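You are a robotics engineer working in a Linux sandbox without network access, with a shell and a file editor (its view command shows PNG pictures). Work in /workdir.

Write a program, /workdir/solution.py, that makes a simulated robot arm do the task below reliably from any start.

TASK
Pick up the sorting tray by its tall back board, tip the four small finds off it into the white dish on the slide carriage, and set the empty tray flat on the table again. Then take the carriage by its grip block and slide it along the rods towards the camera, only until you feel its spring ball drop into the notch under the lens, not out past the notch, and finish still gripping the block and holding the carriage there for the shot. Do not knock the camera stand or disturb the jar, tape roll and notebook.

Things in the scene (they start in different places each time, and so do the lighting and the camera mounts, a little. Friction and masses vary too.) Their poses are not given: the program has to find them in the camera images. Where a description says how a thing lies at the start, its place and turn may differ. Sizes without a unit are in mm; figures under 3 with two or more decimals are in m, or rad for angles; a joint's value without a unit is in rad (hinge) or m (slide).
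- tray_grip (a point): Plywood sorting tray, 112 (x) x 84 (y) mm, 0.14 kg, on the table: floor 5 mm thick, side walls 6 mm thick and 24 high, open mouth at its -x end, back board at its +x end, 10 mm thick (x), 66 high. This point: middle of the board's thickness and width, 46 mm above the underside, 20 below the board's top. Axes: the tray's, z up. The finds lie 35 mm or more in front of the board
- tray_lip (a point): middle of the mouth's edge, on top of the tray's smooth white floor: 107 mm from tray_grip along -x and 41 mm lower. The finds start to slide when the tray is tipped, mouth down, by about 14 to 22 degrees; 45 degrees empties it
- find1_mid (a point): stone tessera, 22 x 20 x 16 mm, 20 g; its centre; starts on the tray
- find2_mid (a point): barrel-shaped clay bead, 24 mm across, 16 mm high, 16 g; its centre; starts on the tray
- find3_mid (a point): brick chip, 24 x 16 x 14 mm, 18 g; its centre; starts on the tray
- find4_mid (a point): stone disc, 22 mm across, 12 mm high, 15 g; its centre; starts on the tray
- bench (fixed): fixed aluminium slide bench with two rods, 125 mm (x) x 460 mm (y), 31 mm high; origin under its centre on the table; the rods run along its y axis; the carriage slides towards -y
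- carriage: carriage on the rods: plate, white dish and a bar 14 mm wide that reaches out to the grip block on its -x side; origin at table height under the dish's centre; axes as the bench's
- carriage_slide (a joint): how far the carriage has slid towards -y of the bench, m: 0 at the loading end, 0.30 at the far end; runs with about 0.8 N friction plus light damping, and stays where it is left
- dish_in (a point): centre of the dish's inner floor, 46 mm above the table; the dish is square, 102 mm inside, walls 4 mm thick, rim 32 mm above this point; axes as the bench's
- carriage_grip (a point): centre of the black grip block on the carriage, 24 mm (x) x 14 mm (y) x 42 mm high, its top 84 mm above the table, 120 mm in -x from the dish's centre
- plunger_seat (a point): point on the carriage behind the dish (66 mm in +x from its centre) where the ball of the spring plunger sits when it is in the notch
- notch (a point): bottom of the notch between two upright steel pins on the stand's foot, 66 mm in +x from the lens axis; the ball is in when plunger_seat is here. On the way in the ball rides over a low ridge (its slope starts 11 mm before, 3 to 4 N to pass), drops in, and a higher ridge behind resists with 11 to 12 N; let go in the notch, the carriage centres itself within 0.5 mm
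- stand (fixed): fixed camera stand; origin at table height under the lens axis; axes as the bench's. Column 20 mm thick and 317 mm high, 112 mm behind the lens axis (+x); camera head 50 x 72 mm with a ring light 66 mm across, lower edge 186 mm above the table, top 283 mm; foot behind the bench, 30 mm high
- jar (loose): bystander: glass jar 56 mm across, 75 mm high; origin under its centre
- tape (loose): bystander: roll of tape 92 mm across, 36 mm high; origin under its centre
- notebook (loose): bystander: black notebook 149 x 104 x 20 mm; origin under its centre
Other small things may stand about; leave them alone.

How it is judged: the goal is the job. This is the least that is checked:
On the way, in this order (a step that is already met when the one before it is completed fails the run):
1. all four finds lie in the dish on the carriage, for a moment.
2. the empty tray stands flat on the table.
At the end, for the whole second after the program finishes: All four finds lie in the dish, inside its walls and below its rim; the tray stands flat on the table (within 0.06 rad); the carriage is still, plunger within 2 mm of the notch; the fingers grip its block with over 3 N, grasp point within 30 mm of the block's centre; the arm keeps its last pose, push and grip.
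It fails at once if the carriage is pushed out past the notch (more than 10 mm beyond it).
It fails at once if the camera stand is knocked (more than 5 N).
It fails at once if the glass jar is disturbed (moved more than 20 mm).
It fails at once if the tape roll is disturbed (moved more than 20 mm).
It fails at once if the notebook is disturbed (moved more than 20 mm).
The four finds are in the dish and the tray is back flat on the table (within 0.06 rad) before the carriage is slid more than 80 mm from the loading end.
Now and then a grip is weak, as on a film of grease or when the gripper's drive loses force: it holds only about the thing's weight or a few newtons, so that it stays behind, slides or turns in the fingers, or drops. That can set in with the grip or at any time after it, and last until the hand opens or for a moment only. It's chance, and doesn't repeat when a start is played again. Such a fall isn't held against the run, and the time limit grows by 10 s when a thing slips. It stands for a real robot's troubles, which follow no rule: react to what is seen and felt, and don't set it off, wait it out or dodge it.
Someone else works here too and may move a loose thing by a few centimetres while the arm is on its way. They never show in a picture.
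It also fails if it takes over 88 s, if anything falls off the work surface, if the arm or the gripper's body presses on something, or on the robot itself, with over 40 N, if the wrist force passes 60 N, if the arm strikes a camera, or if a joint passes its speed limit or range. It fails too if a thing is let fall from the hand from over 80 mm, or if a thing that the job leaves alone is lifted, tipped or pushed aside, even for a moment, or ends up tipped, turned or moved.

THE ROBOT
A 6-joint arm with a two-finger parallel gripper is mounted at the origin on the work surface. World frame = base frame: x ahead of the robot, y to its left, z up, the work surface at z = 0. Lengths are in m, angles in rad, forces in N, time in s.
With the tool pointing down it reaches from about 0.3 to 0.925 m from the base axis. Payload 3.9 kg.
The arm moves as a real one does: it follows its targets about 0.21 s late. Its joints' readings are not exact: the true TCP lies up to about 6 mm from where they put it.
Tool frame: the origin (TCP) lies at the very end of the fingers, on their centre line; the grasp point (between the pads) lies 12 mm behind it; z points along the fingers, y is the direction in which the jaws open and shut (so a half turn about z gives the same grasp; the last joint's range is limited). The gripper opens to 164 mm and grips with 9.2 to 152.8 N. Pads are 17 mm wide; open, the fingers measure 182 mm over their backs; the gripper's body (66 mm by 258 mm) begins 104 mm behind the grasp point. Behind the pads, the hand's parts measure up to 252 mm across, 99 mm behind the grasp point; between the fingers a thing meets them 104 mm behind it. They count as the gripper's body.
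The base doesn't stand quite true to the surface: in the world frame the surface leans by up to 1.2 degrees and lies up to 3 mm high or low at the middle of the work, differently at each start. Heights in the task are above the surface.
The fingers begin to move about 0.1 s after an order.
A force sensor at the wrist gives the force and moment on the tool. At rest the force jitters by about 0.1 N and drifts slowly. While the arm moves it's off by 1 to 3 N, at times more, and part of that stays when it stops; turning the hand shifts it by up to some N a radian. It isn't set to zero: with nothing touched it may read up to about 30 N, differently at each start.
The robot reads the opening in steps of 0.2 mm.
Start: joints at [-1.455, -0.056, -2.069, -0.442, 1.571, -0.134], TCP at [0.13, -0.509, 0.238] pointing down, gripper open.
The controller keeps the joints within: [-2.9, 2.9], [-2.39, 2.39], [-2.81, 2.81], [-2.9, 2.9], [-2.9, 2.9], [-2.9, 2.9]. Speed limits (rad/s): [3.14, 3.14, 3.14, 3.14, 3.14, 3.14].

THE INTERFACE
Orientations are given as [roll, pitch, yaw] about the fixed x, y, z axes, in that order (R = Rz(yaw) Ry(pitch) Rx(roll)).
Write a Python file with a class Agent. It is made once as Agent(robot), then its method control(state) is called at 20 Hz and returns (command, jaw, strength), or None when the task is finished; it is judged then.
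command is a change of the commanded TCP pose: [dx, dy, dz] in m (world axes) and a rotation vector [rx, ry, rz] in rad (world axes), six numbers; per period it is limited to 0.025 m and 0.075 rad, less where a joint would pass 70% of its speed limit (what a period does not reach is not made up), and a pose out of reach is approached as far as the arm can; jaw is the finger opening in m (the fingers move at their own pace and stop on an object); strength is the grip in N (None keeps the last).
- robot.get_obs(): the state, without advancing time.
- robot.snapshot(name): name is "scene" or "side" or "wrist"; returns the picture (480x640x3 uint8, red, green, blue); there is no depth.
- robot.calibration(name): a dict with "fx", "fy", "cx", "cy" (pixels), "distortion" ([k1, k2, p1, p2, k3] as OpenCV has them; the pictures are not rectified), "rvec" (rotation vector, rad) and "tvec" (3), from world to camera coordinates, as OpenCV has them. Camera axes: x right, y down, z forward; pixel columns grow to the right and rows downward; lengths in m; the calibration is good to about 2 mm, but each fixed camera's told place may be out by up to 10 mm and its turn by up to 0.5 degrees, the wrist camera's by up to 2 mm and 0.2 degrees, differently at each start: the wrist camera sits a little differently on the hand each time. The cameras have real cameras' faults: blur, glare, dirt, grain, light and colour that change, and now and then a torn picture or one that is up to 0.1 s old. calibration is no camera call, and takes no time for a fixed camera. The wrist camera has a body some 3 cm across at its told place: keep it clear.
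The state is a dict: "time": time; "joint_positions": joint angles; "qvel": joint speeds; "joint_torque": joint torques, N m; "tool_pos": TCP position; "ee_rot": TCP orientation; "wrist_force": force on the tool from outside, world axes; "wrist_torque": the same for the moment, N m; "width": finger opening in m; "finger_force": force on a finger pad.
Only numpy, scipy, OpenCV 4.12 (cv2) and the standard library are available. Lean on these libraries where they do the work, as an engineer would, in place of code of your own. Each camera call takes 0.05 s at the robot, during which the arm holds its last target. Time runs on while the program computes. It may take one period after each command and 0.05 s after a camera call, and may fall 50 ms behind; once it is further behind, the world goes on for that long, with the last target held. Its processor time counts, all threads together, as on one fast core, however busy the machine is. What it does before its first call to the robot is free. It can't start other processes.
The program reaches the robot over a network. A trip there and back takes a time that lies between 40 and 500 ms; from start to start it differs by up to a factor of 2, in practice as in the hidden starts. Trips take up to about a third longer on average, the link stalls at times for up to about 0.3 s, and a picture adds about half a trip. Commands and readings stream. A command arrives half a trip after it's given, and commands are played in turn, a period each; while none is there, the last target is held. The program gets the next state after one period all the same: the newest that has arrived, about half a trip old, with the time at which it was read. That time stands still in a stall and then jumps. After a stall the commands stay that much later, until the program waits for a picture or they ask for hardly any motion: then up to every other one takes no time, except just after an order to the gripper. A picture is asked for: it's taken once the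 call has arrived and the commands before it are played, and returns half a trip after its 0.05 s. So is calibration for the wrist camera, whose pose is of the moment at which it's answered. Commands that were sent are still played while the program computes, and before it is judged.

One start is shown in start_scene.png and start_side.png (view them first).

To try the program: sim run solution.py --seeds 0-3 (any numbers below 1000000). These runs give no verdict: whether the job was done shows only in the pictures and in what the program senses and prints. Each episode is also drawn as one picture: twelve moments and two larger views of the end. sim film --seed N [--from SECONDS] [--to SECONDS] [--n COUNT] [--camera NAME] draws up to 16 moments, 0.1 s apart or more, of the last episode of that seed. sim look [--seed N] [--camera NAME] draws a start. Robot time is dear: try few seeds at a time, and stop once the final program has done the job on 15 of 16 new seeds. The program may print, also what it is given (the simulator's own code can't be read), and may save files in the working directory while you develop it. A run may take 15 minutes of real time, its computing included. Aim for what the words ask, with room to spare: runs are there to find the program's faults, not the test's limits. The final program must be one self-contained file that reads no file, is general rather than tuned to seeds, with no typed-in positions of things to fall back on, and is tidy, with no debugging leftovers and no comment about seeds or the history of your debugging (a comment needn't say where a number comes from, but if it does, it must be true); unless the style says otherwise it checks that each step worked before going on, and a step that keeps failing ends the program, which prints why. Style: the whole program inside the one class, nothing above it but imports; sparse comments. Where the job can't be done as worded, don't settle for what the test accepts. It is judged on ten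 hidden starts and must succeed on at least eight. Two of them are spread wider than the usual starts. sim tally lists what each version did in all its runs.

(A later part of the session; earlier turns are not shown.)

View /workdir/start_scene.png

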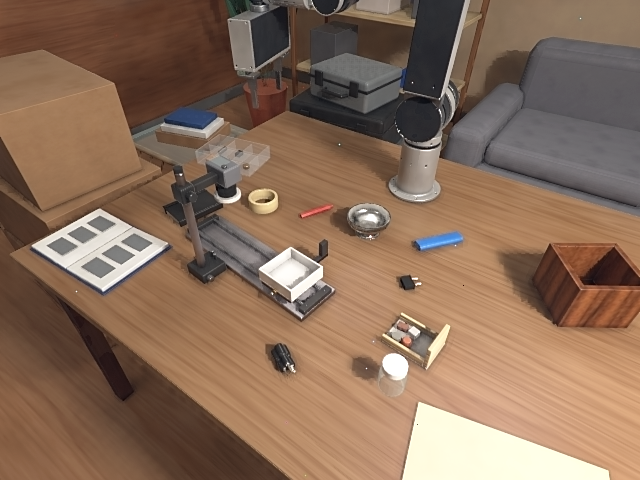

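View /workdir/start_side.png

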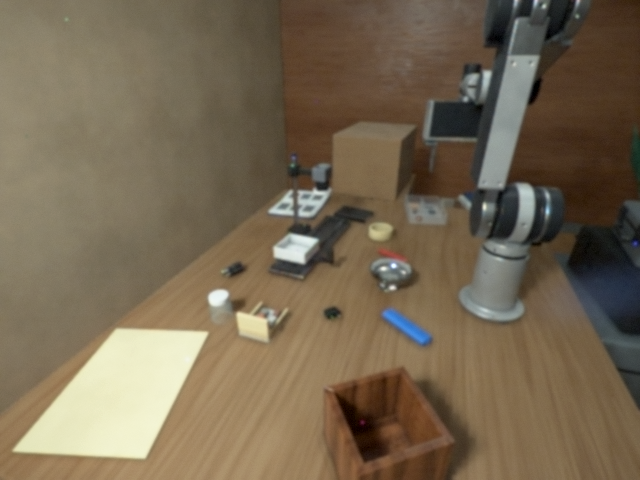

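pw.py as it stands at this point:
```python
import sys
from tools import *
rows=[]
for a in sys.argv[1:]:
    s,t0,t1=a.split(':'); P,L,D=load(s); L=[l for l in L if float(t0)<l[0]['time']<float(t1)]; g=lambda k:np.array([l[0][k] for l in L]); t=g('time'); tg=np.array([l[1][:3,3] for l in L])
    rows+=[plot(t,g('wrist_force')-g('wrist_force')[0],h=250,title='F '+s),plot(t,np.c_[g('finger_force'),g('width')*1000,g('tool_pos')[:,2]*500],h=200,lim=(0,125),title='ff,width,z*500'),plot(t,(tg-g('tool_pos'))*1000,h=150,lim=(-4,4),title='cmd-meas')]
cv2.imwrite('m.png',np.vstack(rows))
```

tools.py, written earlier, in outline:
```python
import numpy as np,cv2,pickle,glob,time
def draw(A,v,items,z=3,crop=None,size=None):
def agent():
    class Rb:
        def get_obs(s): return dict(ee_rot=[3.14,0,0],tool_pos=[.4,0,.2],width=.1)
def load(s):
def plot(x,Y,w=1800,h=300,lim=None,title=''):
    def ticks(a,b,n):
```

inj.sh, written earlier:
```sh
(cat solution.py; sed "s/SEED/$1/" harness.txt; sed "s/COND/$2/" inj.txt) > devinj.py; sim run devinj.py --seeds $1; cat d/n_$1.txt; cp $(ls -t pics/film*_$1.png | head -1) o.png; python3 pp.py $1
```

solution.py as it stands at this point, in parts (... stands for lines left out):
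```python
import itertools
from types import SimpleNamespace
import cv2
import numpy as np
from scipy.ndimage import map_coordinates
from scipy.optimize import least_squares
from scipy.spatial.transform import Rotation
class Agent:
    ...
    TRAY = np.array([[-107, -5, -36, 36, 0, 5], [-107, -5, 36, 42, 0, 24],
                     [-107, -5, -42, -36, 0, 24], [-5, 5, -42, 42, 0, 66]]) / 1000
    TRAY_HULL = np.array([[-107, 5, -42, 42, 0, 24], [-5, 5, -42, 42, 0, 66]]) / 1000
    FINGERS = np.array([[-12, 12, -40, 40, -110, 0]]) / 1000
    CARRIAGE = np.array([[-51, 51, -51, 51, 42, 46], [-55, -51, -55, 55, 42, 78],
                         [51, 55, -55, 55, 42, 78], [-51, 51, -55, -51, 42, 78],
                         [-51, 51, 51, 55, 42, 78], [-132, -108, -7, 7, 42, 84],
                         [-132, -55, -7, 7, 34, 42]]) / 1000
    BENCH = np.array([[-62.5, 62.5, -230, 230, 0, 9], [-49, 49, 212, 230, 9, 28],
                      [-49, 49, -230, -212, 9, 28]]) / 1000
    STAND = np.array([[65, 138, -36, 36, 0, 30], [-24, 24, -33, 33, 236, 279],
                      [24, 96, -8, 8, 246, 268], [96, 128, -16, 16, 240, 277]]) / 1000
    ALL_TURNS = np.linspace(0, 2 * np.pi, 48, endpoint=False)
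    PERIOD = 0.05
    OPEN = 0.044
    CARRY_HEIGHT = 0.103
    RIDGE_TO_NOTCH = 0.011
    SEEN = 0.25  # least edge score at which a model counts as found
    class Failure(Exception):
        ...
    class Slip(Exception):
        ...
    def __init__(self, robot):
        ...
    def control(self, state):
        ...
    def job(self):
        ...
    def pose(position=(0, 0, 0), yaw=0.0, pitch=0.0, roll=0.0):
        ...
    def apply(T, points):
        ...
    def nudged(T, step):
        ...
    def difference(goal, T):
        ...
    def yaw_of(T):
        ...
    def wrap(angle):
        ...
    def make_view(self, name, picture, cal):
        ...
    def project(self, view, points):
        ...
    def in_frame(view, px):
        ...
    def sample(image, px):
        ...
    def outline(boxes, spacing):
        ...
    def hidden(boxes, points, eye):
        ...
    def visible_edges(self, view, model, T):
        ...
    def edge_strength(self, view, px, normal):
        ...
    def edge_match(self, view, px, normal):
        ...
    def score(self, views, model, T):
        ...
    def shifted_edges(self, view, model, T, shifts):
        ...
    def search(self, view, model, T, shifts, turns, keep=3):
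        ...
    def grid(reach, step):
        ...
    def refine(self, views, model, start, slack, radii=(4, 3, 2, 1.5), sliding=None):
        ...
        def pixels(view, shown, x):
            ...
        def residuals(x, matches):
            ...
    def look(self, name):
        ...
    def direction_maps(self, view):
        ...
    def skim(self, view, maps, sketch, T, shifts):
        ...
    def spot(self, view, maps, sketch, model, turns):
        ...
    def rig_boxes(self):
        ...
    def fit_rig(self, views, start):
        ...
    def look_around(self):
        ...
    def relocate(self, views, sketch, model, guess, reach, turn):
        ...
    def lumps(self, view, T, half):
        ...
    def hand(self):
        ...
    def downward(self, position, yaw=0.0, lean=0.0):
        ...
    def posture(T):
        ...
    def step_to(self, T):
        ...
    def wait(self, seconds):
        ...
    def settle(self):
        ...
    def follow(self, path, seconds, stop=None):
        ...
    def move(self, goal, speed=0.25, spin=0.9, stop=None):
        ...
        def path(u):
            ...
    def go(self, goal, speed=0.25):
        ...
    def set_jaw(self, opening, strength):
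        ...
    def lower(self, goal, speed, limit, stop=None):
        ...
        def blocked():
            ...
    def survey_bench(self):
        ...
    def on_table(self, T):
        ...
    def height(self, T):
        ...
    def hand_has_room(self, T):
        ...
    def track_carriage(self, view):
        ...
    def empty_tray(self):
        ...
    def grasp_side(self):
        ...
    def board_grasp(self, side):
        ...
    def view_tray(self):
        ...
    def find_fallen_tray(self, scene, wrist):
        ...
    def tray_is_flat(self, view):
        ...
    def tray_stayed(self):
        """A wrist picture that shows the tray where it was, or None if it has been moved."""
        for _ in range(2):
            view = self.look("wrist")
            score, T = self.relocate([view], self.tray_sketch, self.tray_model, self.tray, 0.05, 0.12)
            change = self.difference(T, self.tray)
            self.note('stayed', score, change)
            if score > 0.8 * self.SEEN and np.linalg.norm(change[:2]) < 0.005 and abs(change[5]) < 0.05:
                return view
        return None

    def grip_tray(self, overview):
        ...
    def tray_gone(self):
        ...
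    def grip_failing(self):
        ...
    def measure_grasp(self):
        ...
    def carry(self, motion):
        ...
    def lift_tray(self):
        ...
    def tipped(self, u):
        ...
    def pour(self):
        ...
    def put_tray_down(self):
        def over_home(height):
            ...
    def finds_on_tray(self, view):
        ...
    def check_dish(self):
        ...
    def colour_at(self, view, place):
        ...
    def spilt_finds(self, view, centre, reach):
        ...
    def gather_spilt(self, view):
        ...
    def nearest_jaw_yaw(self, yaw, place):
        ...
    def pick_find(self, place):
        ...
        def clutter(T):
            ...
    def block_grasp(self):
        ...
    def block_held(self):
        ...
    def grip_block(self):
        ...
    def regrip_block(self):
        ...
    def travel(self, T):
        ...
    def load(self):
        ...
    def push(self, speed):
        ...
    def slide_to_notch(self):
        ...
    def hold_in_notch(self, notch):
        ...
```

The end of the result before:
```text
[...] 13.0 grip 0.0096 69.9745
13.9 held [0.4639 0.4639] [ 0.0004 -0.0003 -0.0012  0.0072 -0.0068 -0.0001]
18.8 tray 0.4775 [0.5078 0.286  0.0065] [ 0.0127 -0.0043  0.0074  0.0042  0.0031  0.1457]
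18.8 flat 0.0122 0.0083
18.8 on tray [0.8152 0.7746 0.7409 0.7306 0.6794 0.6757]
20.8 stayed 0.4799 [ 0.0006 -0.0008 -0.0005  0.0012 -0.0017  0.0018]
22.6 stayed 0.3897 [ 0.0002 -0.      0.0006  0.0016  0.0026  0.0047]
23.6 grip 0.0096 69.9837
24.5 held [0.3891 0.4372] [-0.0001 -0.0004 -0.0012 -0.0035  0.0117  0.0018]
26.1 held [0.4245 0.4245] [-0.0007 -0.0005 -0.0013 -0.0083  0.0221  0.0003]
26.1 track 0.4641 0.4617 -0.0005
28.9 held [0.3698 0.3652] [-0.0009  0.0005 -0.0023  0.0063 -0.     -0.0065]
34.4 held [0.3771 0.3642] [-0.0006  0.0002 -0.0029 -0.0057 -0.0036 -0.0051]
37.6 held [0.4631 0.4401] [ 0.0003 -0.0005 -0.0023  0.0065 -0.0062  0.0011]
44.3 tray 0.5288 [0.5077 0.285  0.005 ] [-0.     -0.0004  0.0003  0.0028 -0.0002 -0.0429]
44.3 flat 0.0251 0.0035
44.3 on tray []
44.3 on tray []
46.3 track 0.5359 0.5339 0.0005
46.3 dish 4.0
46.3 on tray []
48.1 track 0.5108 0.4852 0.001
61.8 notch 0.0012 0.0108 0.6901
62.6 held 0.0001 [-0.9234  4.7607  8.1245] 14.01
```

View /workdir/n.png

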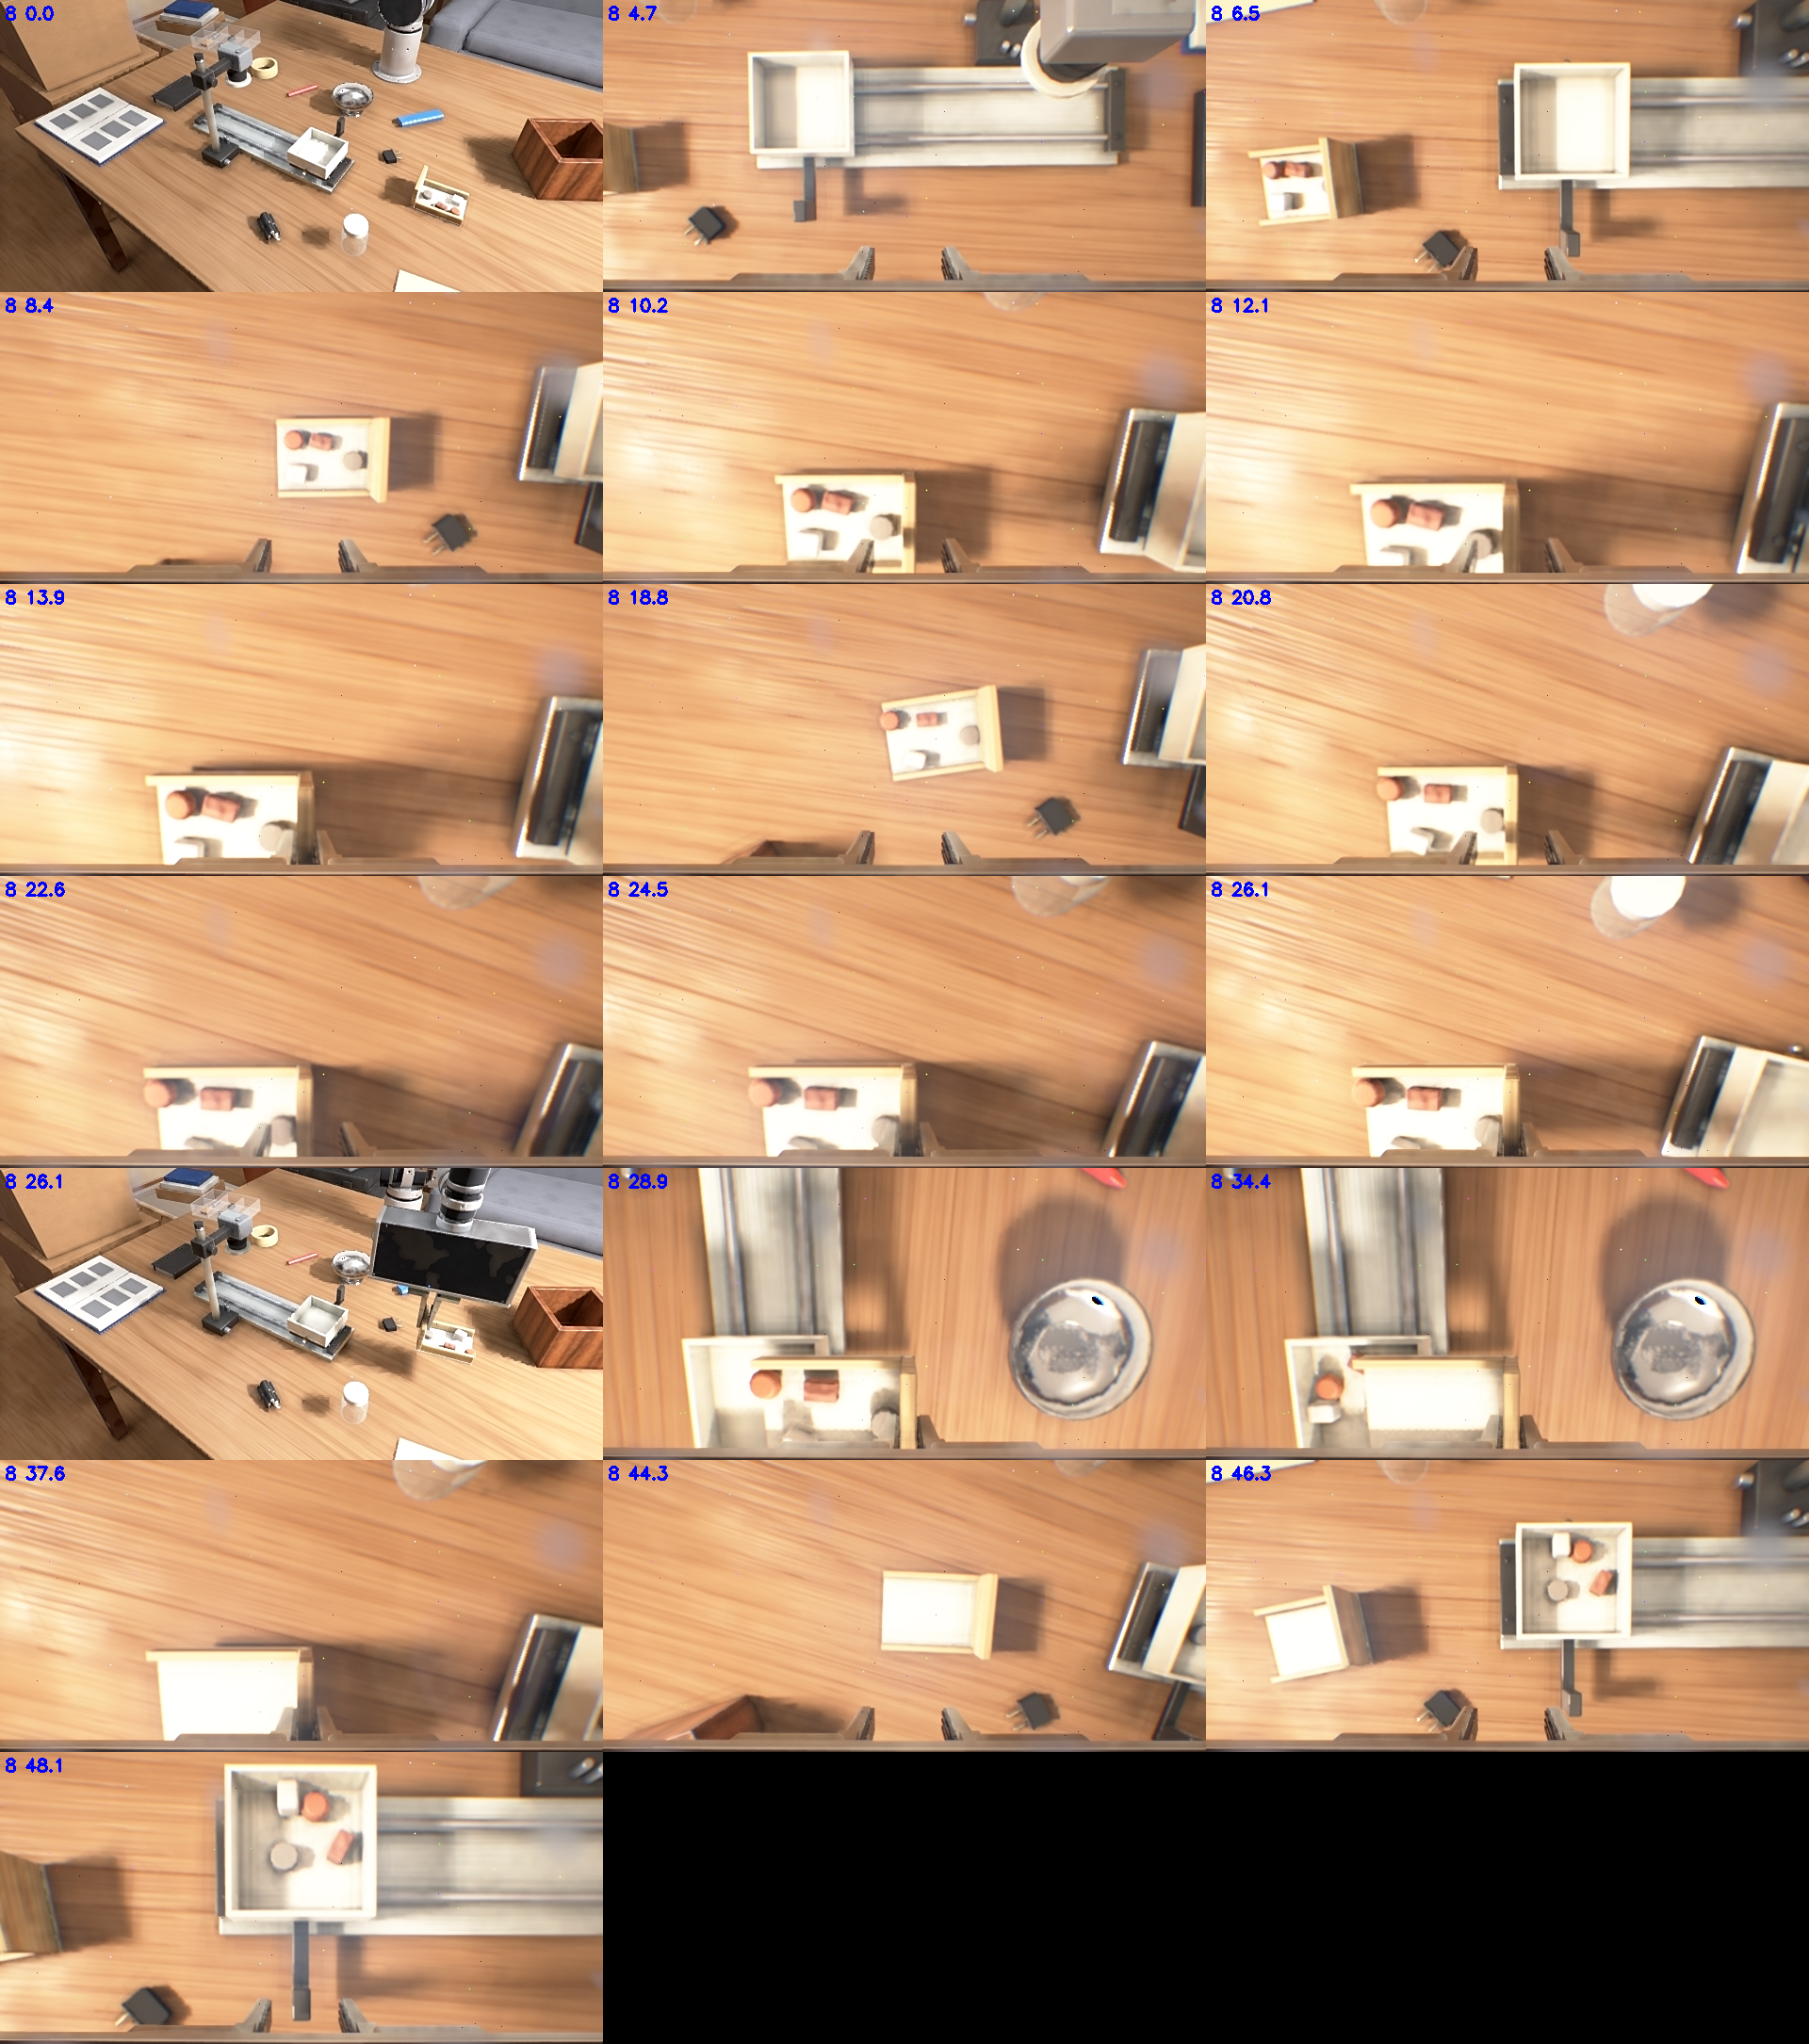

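```bash
cd /workdir; sed -i 's/np.linalg.norm(change\[:2\]) < 0.005 and abs/np.linalg.norm(change[:2]) < 0.007 and abs/' solution.py; python3 pw.py 8:36:63; bash inj.sh 14 "st['tool_pos'][2]>0.1 and st['tool_pos'][1]<0.3"; cp n.png n1.png; bash inj.sh 9 "st['tool_pos'][2]>0.1 and abs(st['tool_pos'][1]-s.tipped(0)[1,3])<0.002"
```

View /workdir/m.png

```text
seed 14: ran (69.04 s, 3.64 s of it while the program computed)
  peaks (forces smoothed over 0.04 s; joint_speed as a share of its limit): {'wrist_N': 21.58, 'joint_speed': 0.5}
  printed:
    inject 17.4083
    The tray is held too weakly
    The carriage is held in the notch
seed 14 drawn, picture: /workdir/pics/film_17_14.png
1 run
6.1 rig [0.4608 0.4531] [0.5488 0.0176 0.0045] [-0.005   0.0165  0.9999] [-0.1455 -0.2209] [-0.1458 -0.2232]
8.9 tray 0.6228 [0.4923 0.3703 0.0012] [ 0.004  -0.0091  0.003   0.0017 -0.0019 -0.0078]
8.9 flat 0.0088 0.0031
10.6 stayed 0.5546 [-0.0008  0.0008  0.0009  0.0054 -0.003   0.0009]
12.5 stayed 0.484 [-0.0004  0.0004  0.001   0.0039 -0.0014  0.0021]
13.4 grip 0.0096 69.9861
14.4 held [0.4911 0.4521] [ 0.0023  0.0013 -0.0016  0.0184 -0.0043  0.0013]
16.0 held [0.5105 0.4728] [ 0.0025  0.0012 -0.0026  0.0162 -0.0021  0.0009]
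16.0 track 0.5045 0.5029 -0.0005
21.6 tray 0.5893 [0.4621 0.2305 0.0026] [-0.0017  0.0168  0.0018  0.0032 -0.0029 -0.0492]
21.6 flat 0.0268 0.0023
21.6 on tray [0.789  0.7183 0.7063 0.6744]
21.6 spilt 0.7556 [0.4029 0.1921 0.0149] [0.9748 1.2605 1.6565] 2.0
21.6 spilt 0.6577 [0.4149 0.2051 0.0148] [0.973  1.2613 1.6134] 2.0
25.9 stayed 0.5597 [-0.0009  0.0015  0.0009  0.0015 -0.0019  0.0002]
27.8 stayed 0.4866 [-0.0006  0.0007  0.0007  0.0049 -0.0022 -0.0017]
28.7 grip 0.0096 69.9945
29.7 held [0.4884 0.4346] [ 0.0023  0.0013 -0.0012  0.0164 -0.0044  0.0005]
31.3 held [0.4947 0.4585] [ 0.0025  0.001  -0.0021  0.0116 -0.0012  0.001 ]
31.3 track 0.4686 0.4652 -0.001
33.7 held [0.42   0.4173] [ 0.0016  0.0008 -0.0013  0.0106  0.0049  0.0014]
39.2 held [0.4228 0.4115] [ 0.0019  0.001  -0.0017  0.0084  0.0028 -0.    ]
42.0 held [0.4745 0.47  ] [ 0.0022  0.0009 -0.0028  0.0125 -0.0038  0.0012]
47.8 tray 0.602 [0.4645 0.2309 0.0016] [ 0.0026 -0.0001  0.001   0.0031 -0.0001 -0.0035]
47.8 flat 0.0196 0.0022
47.8 on tray []
47.8 spilt 0.7811 [0.406  0.193  0.0149] [0.8617 0.9919 1.2462] 2.0
49.8 on tray []
52.3 track 0.5259 0.5259 0.0
52.3 dish 6.0
52.3 on tray []
54.1 track 0.5285 0.5285 0.0
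66.8 notch 0.0018 0.0108 0.8137
67.7 held 0.0001 [-1.1639  4.6292  7.3366] 13.9982
seed 9: ran (48.62 s, 3.02 s of it while the program computed)
  peaks (forces smoothed over 0.04 s; joint_speed as a share of its limit): {'wrist_N': 25.41, 'joint_speed': 0.54}
  printed:
    inject 16.875
    The tray shifted in the fingers
    The carriage is held in the notch
seed 9 drawn, picture: /workdir/pics/film_18_9.png
1 run
6.3 rig [0.5137 0.4869] [0.62   0.0537 0.0018] [0.013  0.0183 0.9997] [-0.1611 -0.222 ] [-0.161  -0.2251]
8.4 tray 0.6486 [0.5029 0.2348 0.004 ] [ 0.0029 -0.0099  0.0041  0.0018  0.0015  0.0021]
8.4 flat 0.0133 0.0049
10.1 stayed 0.5551 [-0.0009 -0.0007  0.0002  0.0049 -0.0004  0.0023]
11.9 stayed 0.4801 [-0.0004 -0.0001  0.0006  0.0037 -0.0021  0.0032]
12.7 grip 0.0096 69.9736
13.6 held [0.4686 0.4573] [-0.0014 -0.0008 -0.0006 -0.0015 -0.0022 -0.0017]
15.0 held [0.4599 0.4034] [-0.0018 -0.0003 -0.001   0.0031 -0.0011  0.0002]
15.0 track 0.5934 0.5928 -0.0005
17.0 held [0.3746 0.3675] [-0.0013  0.0001 -0.0008 -0.0034 -0.0048 -0.0023]
22.4 held [0.2551 0.3505] [-0.0021  0.0046 -0.0217  0.1236 -0.0003 -0.0095]
22.4 held [0.2511 0.3488] [-0.0022  0.0046 -0.0216  0.1245 -0.0002 -0.0094]
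25.4 held [0.4372 0.4594] [ 0.0001 -0.0008  0.0019 -0.0038  0.0004  0.007 ]
30.7 tray 0.6234 [0.5041 0.2333 0.0046] [ 0.0019 -0.0012  0.0018  0.0004  0.0022 -0.0081]
30.7 flat 0.0336 0.0054
30.7 on tray []
32.8 track 0.5609 0.5609 0.0
32.8 dish 6.0
34.3 track 0.5366 0.5366 0.0
46.5 notch -0.0022 0.0108 0.7859
47.3 held 0.0001 [-2.2136  3.8909 11.203 ] 13.9952
```

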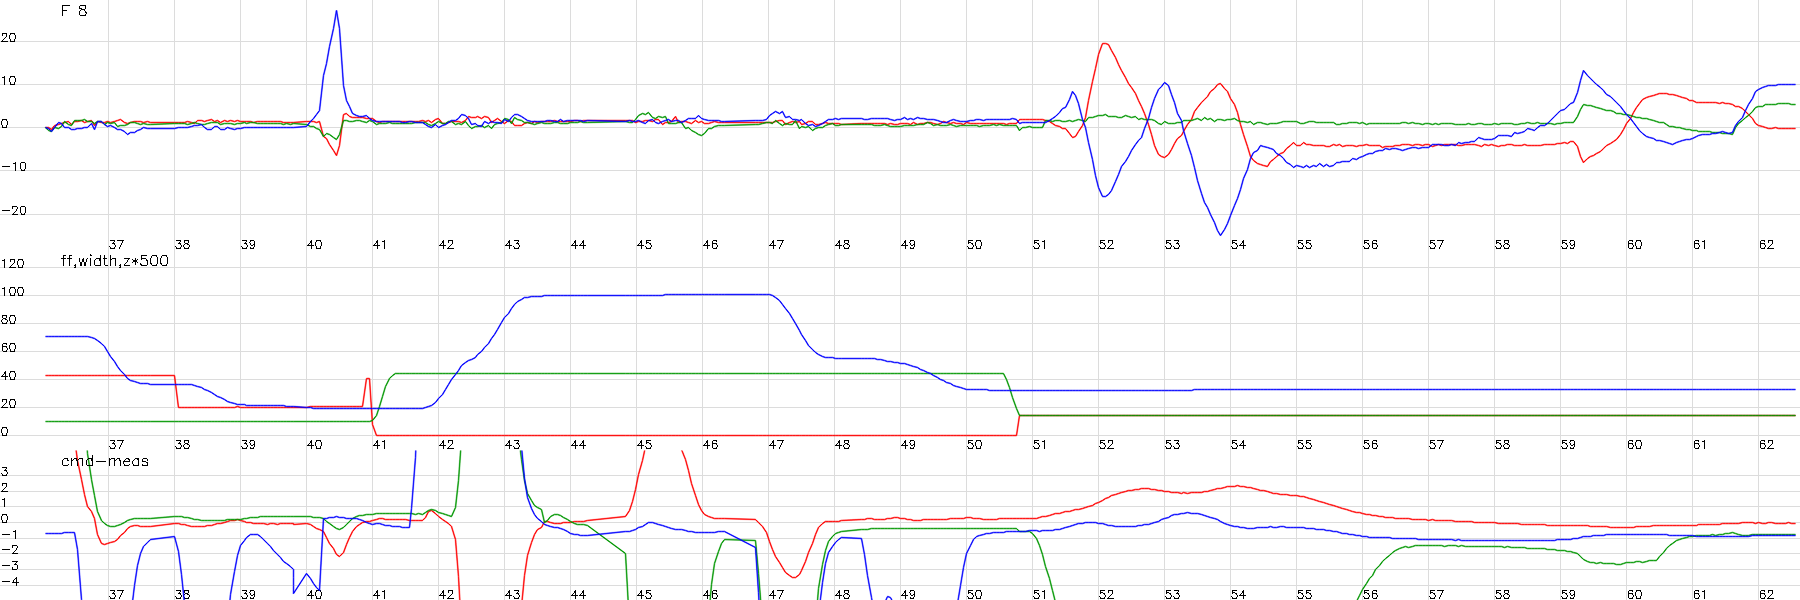

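```bash
cd /workdir; python3 -c "
from tools import *
I=[]
for s,ts in ((14,(21.6,23.5,47.8,49.8,52.3,54.1)),(9,(17,22.4,25.4,32.8))):
    P=load(s)[0]
    for t in ts:
        p=min(P,key=lambda p:abs(p[3]['time']-t)); im=p[1][:310,:,::-1].copy(); cv2.putText(im,'%s %.1f'%(s,p[3]['time']),(5,20),0,.6,(255,0,0),2); I.append(im)
cv2.imwrite('n.png',sheet(I,3))"; python3 pw.py 9:15:30
```

View /workdir/n.png

View /workdir/m.png

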